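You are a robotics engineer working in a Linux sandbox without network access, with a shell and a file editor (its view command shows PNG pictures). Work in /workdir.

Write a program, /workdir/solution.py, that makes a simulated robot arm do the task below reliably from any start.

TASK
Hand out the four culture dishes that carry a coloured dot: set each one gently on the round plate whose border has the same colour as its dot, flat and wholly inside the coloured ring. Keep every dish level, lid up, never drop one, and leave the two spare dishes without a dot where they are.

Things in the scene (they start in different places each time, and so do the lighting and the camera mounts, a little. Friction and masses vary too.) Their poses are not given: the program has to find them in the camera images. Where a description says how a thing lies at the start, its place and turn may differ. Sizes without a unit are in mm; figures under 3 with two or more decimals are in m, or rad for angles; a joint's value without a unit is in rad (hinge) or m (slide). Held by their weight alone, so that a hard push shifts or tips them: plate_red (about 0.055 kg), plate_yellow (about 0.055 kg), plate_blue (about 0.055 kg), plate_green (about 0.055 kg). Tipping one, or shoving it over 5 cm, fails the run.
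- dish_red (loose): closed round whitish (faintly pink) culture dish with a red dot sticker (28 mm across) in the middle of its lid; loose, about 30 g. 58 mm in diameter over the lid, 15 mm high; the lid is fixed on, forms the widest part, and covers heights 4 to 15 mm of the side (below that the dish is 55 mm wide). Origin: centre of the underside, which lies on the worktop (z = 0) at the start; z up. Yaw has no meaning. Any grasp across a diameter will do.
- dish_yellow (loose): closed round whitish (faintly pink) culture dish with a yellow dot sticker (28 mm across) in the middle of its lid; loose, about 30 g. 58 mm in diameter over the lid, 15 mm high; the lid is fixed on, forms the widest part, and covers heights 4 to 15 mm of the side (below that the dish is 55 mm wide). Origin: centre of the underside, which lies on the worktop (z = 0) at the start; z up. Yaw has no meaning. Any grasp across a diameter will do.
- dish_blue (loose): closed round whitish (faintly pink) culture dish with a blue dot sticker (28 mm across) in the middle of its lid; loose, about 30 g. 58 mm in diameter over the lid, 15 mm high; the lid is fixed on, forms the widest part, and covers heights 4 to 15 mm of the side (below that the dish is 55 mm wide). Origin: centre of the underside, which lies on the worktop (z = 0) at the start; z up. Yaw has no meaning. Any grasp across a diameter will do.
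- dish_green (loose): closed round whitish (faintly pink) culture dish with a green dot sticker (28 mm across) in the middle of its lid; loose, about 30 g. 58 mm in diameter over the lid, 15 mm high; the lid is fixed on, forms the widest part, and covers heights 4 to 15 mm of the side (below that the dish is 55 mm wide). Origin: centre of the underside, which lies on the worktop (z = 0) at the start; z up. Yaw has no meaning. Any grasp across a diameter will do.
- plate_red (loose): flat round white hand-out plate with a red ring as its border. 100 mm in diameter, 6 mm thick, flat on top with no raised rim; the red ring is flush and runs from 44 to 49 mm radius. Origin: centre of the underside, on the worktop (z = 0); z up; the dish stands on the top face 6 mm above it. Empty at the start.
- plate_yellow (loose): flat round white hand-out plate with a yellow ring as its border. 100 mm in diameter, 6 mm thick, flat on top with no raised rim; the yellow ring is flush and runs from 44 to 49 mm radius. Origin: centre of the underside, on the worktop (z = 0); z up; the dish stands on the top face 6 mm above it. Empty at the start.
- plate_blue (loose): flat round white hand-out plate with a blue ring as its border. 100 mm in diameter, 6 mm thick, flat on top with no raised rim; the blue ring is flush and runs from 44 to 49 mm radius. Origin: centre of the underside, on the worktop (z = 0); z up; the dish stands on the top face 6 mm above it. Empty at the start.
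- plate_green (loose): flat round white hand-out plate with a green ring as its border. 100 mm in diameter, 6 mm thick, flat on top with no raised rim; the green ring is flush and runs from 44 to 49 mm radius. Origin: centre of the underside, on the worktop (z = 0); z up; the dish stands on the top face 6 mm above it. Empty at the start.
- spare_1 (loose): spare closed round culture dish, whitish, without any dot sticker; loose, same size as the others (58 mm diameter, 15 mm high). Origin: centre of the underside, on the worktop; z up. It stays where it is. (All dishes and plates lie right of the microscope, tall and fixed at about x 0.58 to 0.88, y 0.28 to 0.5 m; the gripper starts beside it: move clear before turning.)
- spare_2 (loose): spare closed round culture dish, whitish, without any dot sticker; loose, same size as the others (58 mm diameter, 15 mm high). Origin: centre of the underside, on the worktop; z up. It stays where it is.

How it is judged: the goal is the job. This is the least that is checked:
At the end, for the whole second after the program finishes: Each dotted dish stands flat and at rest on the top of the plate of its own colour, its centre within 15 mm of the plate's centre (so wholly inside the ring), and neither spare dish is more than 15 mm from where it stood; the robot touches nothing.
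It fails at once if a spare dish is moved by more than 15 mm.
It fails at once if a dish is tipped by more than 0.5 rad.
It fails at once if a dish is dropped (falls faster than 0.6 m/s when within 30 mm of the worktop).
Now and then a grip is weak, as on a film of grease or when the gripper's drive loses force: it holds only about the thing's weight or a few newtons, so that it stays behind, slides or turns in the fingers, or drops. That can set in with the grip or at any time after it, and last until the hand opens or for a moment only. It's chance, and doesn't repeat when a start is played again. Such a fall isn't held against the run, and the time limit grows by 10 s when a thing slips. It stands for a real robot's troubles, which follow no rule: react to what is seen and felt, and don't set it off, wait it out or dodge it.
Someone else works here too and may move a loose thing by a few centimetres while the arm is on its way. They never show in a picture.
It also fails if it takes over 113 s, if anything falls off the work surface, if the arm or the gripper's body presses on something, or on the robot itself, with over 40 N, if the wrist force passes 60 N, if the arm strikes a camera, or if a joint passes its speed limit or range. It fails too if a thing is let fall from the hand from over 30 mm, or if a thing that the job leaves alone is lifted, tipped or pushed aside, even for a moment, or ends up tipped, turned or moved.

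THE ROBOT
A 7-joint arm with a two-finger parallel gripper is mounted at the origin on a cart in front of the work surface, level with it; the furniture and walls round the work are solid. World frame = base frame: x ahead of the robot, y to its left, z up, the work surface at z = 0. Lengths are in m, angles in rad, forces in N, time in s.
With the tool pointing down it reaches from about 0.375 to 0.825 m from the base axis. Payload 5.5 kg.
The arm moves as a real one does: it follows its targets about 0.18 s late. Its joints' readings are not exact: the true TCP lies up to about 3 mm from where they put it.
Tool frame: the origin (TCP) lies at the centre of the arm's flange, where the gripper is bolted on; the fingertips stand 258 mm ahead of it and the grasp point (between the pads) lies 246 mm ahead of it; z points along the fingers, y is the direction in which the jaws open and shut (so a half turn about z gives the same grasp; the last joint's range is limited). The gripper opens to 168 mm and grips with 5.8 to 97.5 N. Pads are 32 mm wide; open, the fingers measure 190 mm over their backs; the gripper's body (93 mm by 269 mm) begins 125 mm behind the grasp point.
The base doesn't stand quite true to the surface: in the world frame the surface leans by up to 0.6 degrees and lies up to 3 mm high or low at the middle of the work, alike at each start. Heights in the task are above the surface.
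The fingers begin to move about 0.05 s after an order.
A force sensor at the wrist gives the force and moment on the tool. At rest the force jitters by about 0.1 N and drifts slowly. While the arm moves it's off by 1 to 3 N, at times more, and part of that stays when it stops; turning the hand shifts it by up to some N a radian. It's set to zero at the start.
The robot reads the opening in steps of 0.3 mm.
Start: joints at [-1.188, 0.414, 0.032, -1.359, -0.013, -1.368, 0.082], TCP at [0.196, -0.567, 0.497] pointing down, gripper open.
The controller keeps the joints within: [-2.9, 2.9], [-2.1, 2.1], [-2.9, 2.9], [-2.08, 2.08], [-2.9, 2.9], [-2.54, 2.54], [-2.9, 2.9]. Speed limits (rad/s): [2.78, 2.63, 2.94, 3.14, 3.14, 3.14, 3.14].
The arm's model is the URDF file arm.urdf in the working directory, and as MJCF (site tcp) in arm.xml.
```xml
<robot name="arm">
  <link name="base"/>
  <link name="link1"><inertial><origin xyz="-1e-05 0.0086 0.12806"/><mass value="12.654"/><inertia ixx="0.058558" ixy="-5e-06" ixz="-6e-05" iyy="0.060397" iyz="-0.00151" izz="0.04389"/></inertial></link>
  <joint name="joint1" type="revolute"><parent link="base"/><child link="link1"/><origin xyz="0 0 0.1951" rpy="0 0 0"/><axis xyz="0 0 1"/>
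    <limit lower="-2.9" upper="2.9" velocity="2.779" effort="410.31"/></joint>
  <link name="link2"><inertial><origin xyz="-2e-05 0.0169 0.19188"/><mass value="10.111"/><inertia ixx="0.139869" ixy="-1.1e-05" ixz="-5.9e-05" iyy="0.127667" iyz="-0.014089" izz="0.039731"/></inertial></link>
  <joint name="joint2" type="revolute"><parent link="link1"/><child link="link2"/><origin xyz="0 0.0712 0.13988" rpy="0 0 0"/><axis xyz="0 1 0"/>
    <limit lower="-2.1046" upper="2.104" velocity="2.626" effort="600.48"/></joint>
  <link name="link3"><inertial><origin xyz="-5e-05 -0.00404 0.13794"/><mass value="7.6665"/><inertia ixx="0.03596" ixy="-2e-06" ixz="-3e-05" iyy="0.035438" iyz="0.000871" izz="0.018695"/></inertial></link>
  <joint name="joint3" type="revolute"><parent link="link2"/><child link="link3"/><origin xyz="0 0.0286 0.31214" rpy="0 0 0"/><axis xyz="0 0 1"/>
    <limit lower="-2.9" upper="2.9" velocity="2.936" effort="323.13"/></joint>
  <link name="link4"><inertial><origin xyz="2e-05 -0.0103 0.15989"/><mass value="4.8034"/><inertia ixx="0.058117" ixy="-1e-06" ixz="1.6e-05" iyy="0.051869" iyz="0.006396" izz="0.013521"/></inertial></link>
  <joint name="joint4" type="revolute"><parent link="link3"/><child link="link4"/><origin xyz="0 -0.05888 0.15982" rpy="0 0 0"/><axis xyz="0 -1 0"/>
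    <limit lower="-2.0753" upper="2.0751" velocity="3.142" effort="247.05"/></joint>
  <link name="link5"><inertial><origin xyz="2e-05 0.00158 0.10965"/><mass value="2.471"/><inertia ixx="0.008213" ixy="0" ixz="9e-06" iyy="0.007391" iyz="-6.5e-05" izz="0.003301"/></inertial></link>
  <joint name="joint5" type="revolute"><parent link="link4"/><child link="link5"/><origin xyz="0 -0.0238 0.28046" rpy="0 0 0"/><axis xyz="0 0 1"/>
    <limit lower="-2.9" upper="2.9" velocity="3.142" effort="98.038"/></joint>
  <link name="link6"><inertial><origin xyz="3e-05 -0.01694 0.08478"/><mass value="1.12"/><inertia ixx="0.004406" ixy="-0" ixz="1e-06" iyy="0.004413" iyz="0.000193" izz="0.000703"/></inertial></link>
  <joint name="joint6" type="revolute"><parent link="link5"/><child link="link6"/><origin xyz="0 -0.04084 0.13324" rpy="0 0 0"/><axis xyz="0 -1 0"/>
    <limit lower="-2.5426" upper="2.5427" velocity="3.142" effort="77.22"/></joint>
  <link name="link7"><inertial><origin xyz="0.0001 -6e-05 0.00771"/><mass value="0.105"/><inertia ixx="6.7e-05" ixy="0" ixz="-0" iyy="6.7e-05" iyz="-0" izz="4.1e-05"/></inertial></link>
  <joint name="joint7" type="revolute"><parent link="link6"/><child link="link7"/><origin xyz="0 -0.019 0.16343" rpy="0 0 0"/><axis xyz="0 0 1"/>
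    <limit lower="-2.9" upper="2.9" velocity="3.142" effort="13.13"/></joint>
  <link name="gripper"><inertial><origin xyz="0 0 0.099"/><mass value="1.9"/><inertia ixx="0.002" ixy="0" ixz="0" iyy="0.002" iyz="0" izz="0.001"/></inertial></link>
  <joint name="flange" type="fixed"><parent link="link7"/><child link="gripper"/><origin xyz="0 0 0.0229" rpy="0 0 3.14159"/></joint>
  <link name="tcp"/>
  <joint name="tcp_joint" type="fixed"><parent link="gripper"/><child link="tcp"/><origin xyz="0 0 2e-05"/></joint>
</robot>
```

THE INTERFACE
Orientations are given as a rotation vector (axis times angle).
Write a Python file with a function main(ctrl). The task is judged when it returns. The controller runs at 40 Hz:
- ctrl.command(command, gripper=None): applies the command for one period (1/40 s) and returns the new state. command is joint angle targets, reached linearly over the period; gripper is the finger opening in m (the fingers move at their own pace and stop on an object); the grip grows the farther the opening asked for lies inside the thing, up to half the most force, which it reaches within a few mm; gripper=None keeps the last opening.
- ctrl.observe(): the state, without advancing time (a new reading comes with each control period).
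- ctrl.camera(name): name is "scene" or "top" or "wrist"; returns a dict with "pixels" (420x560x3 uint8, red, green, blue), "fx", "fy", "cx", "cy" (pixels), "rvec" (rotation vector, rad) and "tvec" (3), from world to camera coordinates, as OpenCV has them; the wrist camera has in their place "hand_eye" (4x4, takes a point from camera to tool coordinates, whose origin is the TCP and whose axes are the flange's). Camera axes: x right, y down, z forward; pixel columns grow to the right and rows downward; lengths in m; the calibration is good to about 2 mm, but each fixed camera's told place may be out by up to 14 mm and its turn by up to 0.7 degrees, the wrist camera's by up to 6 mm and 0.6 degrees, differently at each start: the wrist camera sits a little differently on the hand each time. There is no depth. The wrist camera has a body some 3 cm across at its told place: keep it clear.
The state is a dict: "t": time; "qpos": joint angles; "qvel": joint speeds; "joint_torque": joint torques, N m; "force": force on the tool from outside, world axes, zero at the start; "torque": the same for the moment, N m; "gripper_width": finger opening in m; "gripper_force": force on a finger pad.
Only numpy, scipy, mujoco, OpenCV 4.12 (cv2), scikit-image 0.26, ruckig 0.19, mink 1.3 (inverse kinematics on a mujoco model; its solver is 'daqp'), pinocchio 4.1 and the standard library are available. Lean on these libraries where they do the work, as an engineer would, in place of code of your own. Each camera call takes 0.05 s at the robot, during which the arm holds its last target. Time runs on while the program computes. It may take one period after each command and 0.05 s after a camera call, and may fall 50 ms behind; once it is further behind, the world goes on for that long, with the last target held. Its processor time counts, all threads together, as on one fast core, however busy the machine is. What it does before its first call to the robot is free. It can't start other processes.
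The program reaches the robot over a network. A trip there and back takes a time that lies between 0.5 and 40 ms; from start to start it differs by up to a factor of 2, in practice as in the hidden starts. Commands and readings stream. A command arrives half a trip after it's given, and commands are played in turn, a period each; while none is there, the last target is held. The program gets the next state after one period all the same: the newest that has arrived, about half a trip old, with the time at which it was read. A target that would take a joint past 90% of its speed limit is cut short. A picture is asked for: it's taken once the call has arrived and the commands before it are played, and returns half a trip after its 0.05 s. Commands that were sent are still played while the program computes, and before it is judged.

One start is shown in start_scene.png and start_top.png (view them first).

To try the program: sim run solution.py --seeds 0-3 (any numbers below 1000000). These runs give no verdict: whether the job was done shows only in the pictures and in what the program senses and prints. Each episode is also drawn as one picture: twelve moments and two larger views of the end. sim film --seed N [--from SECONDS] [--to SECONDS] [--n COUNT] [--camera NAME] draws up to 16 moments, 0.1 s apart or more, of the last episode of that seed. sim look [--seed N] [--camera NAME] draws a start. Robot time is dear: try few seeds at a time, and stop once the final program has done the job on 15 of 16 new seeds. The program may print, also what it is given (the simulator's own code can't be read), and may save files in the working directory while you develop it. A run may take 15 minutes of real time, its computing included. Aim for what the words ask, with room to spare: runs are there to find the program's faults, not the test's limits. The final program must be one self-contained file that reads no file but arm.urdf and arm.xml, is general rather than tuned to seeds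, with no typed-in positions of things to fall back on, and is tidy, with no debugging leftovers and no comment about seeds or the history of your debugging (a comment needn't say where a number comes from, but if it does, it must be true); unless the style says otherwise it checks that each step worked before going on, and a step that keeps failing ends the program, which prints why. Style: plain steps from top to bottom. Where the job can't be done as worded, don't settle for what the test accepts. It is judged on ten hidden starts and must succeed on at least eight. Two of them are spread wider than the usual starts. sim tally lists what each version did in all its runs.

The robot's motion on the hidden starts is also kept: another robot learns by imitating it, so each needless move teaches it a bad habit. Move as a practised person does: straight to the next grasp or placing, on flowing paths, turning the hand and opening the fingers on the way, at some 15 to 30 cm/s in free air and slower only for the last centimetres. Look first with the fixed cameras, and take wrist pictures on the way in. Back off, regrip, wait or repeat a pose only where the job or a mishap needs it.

```bash
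cd /workdir; ls -la; cat arm.xml; sim --help; nproc
```

View /workdir/start_scene.png

View /workdir/start_top.png

```text
total 708
drwxr-xr-x  3 agent agent   4096 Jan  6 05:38 .
drwxr-xr-x 23 root  root    4096 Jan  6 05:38 ..
-rw-r--r--  1 agent agent   3485 Jan  1  1970 arm.urdf
-rw-r--r--  1 agent agent   2420 Jan  1  1970 arm.xml
drwxr-xr-x  2 agent agent   4096 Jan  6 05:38 pics
-rw-r--r--  1 agent agent 387754 Jan  1  1970 start_scene.png
-rw-r--r--  1 agent agent 314121 Jan  1  1970 start_top.png
<mujoco model="arm">
  <compiler angle="radian" eulerseq="XYZ"/>
  <worldbody>
    <body name="link1" pos="0 0 0.1951" euler="0 0 0">
      <joint name="joint1" axis="0 0 1" range="-2.9 2.9" armature="19.9"/>
      <inertial pos="-1e-05 0.0086 0.12806" mass="12.654" fullinertia="0.058558 0.060397 0.04389 -5e-06 -6e-05 -0.00151"/>
      <body name="link2" pos="0 0.0712 0.13988" euler="0 0 0">
        <joint name="joint2" axis="0 1 0" range="-2.1046 2.104" armature="34.1"/>
        <inertial pos="-2e-05 0.0169 0.19188" mass="10.111" fullinertia="0.139869 0.127667 0.039731 -1.1e-05 -5.9e-05 -0.014089"/>
        <body name="link3" pos="0 0.0286 0.31214" euler="0 0 0">
          <joint name="joint3" axis="0 0 1" range="-2.9 2.9" armature="11.5"/>
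          <inertial pos="-5e-05 -0.00404 0.13794" mass="7.6665" fullinertia="0.03596 0.035438 0.018695 -2e-06 -3e-05 0.000871"/>
          <body name="link4" pos="0 -0.05888 0.15982" euler="0 0 0">
            <joint name="joint4" axis="0 -1 0" range="-2.0753 2.0751" armature="6.62"/>
            <inertial pos="2e-05 -0.0103 0.15989" mass="4.8034" fullinertia="0.058117 0.051869 0.013521 -1e-06 1.6e-05 0.006396"/>
            <body name="link5" pos="0 -0.0238 0.28046" euler="0 0 0">
              <joint name="joint5" axis="0 0 1" range="-2.9 2.9" armature="0.701"/>
              <inertial pos="2e-05 0.00158 0.10965" mass="2.471" fullinertia="0.008213 0.007391 0.003301 0 9e-06 -6.5e-05"/>
              <body name="link6" pos="0 -0.04084 0.13324" euler="0 0 0">
                <joint name="joint6" axis="0 -1 0" range="-2.5426 2.5427" armature="0.467"/>
                <inertial pos="3e-05 -0.01694 0.08478" mass="1.12" fullinertia="0.004406 0.004413 0.000703 -0 1e-06 0.000193"/>
                <body name="link7" pos="0 -0.019 0.16343" euler="0 0 0">
                  <joint name="joint7" axis="0 0 1" range="-2.9 2.9" armature="0.0969"/>
                  <inertial pos="0.0001 -6e-05 0.00771" mass="0.105" fullinertia="6.7e-05 6.7e-05 4.1e-05 0 -0 -0"/>
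                  <body name="gripper" pos="0 0 0.0229" euler="0 0 3.14159">
                    <inertial pos="0 0 0.099" mass="1.9" diaginertia="0.002 0.002 0.001"/>
                    <site name="tcp" pos="0 0 2e-05"/>
                  </body>
                </body>
              </body>
            </body>
          </body>
        </body>
      </body>
    </body>
  </worldbody>
</mujoco>usage: sim [-h] {run,look,film,tally} ...

positional arguments:
  {run,look,film,tally}

options:
  -h, --help            show this help message and exit
4
```

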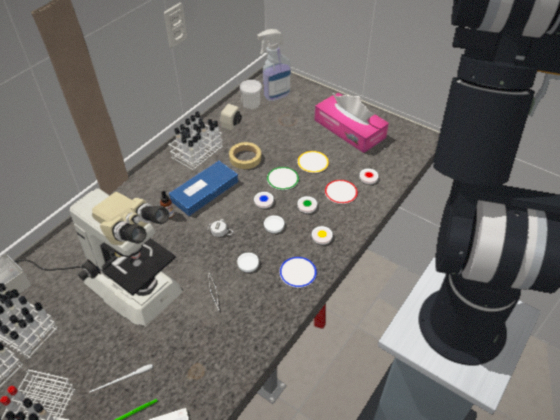

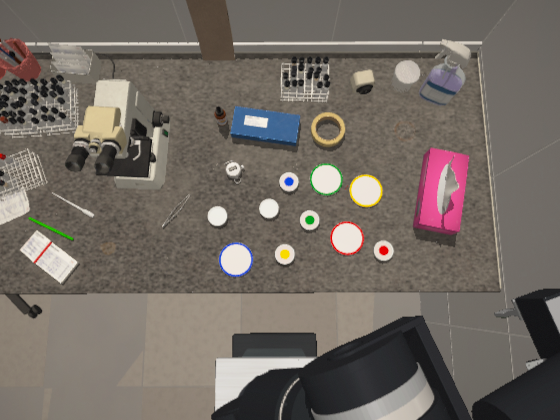

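```bash
cd /workdir; for c in run look film tally; do sim $c --help; done; ls pics; for s in 1 2 3 4 5 6; do sim look --seed $s --camera top; done; sim look --seed 1 --camera wrist; ls pics
```

```text
usage: sim run [-h] [--seeds SEEDS] [--film] program

positional arguments:
  program

options:
  -h, --help     show this help message and exit
  --seeds SEEDS
  --film
usage: sim look [-h] [--seed SEED] [--camera CAMERA]

options:
  -h, --help       show this help message and exit
  --seed SEED
  --camera CAMERA
usage: sim film [-h] [--seed SEED] [--from START] [--to STOP] [--n N]
                [--camera CAMERA]

options:
  -h, --help       show this help message and exit
  --seed SEED
  --from START
  --to STOP
  --n N
  --camera CAMERA
usage: sim tally [-h] [program]

positional arguments:
  program

options:
  -h, --help  show this help message and exit
picture: /workdir/pics/look_1.png
picture: /workdir/pics/look_2.png
picture: /workdir/pics/look_3.png
picture: /workdir/pics/look_4.png
picture: /workdir/pics/look_5.png
picture: /workdir/pics/look_6.png
picture: /workdir/pics/look_7.png
look_1.png
look_2.png
look_3.png
look_4.png
look_5.png
look_6.png
look_7.png
```

```bash
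cd /workdir; python -c "
import cv2,numpy as np
I=[cv2.imread(f'pics/look_{i}.png') for i in range(1,8)]
print([i.shape for i in I])
cv2.imwrite('m.png',np.vstack([np.hstack(I[:3]),np.hstack(I[3:6])]))"
```

View /workdir/m.png

View /workdir/pics/look_7.png

```text
[(420, 560, 3), (420, 560, 3), (420, 560, 3), (420, 560, 3), (420, 560, 3), (420, 560, 3), (420, 560, 3)]
```

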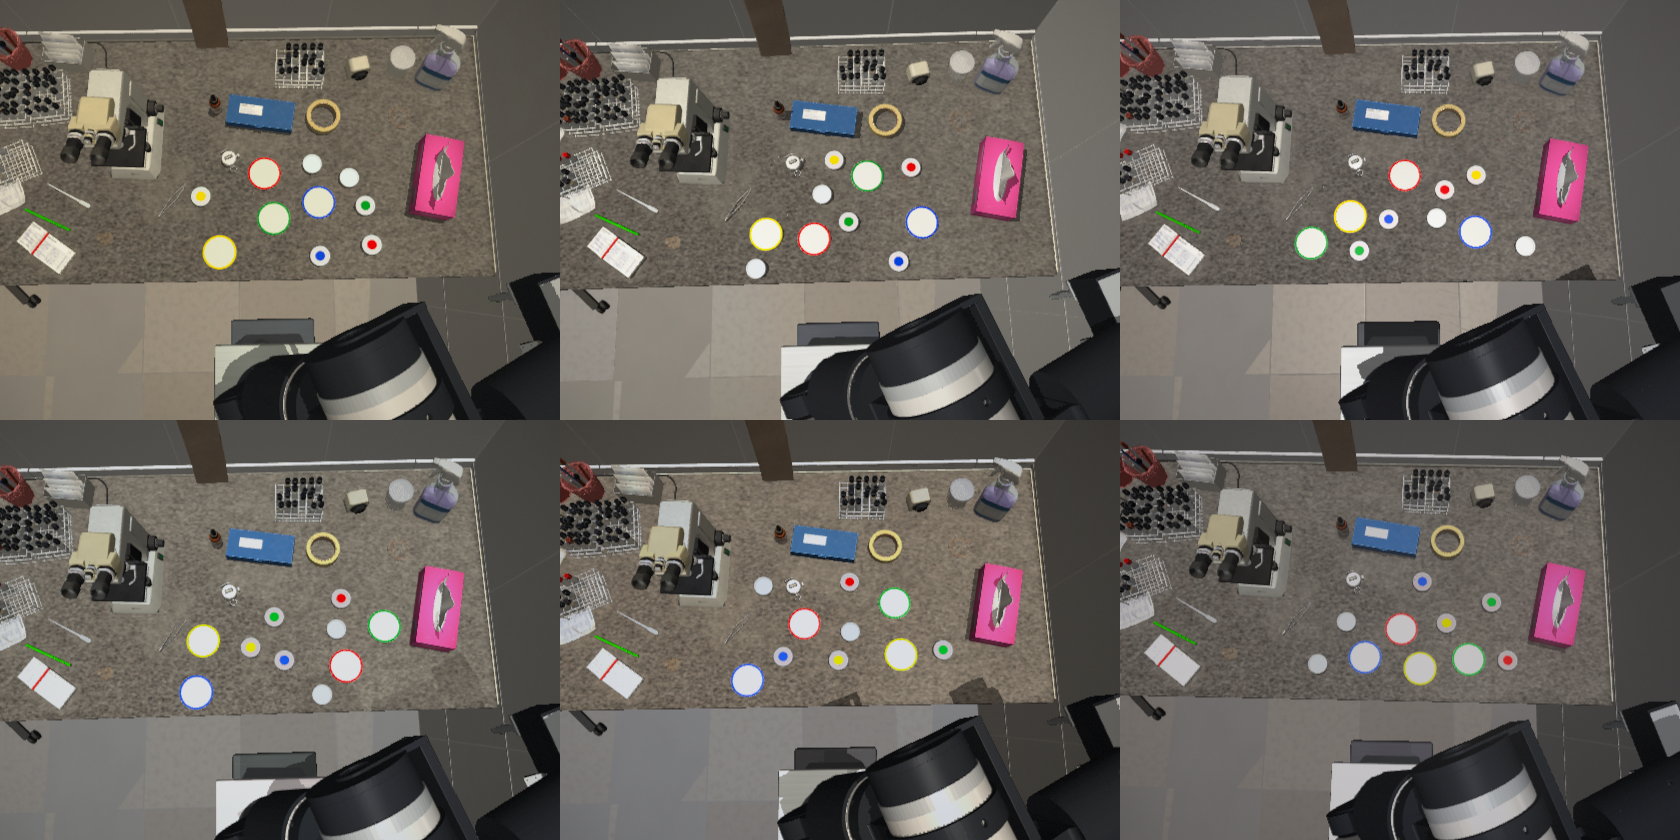

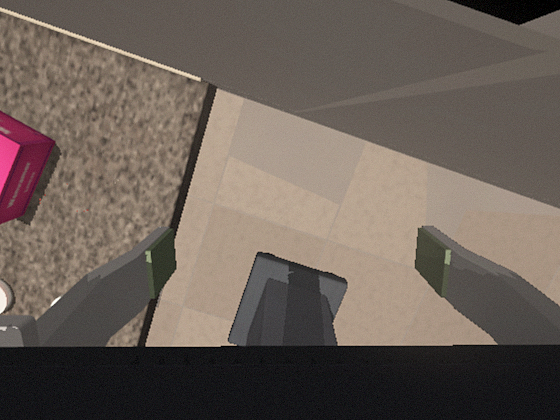

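```bash
cd /workdir; mkdir -p dev; cat > probe.py <<'E'
import pickle, numpy as np, time, os
def main(ctrl):
    np.set_printoptions(precision=4, suppress=True)
    s=ctrl.observe(); print(s)
    out={'s':s}
    for n in ('scene','top','wrist'):
        c=ctrl.camera(n); out[n]=c
        print(n,{k:v for k,v in c.items() if k!='pixels'}, ctrl.observe()['t'])
    q=s['qpos']
    for i in range(50):
        s=ctrl.command(q,0.085)
        if i%3==0: print(round(s['t'],3),s['gripper_width'],s['gripper_force'])
    out['wrist2']=ctrl.camera('wrist')
    pickle.dump(out,open('dev/probe_%d.pkl'%len(os.listdir('dev')),'wb'))
E
sim run probe.py --seeds 0; ls dev pics
```

```text
seed 0: ran (2.88 s)
  peaks (forces smoothed over 0.04 s; joint_speed as a share of its limit): {'wrist_N': 0.09, 'joint_speed': 0.0}
  printed:
    {'t': 0.0, 'qpos': array([-1.1885,  0.4146,  0.0322, -1.3598, -0.0131, -1.3684,  0.0815]), 'qvel': array([-0.002 , -0.0008, -0.0015, -0.0002,  0.001 ,  0.0029,  0.0003]), 'joint_torque': array([  0.3498, -90.4777,  -3.6176,  35.2134,  -2.1385,  -0.0796,
             0.0593]), 'force': array([0., 0., 0.]), 'torque': array([-0.0033, -0.0021, -0.005 ]), 'gripper_force': 0.0, 'gripper_width': 0.16758}
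    scene {'fx': 546.7572020105175, 'fy': 546.7572020105175, 'cx': 281.63095924394975, 'cy': 212.49640446976, 'rvec': array([ 0.7487, -2.6503,  1.012 ]), 'tvec': array([0.4228, 0.2432, 1.3718])} 0.0667
    top {'fx': 458.0454205238583, 'fy': 458.0454205238583, 'cx': 278.6373691548318, 'cy': 208.98457652366255, 'rvec': array([ 2.1285, -2.1328,  0.2093]), 'tvec': array([-0.0049,  0.563 ,  1.2698])} 0.15
    wrist {'fx': 359.94286471291656, 'fy': 359.94286471291656, 'cx': 284.1060554817998, 'cy': 206.08294876409713, 'hand_eye': array([[-0.0011, -0.9711, -0.2386,  0.0849],
           [ 1.    , -0.0013,  0.0004, -0.0106],
           [-0.0007, -0.2386,  0.9711,  0.0195],
           [ 0.    ,  0.    ,  0.    ,  1.    ]])} 0.2333
    0.258 0.16758 0.0
    0.333 0.166782 0.0
    0.408 0.15587600000000001 0.0
    0.483 0.14044800000000002 0.0
    0.558 0.12422200000000001 0.0
    0.633 0.10773 0.0
    0.708 0.092036 0.0
    0.783 0.08645 0.0
    0.858 0.085386 0.0
    0.933 0.08512 0.0
    1.008 0.08512 0.0
    1.083 0.08512 0.0
    1.158 0.08512 0.0
    1.233 0.08512 0.0
    1.308 0.08512 0.0
    1.383 0.08512 0.0
    1.458 0.08512 0.0
seed 0 drawn, picture: /workdir/pics/film_1_0.png
1 run
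dev:
probe_0.pkl

pics:
film_1_0.png
look_1.png
look_2.png
look_3.png
look_4.png
look_5.png
look_6.png
look_7.png
```

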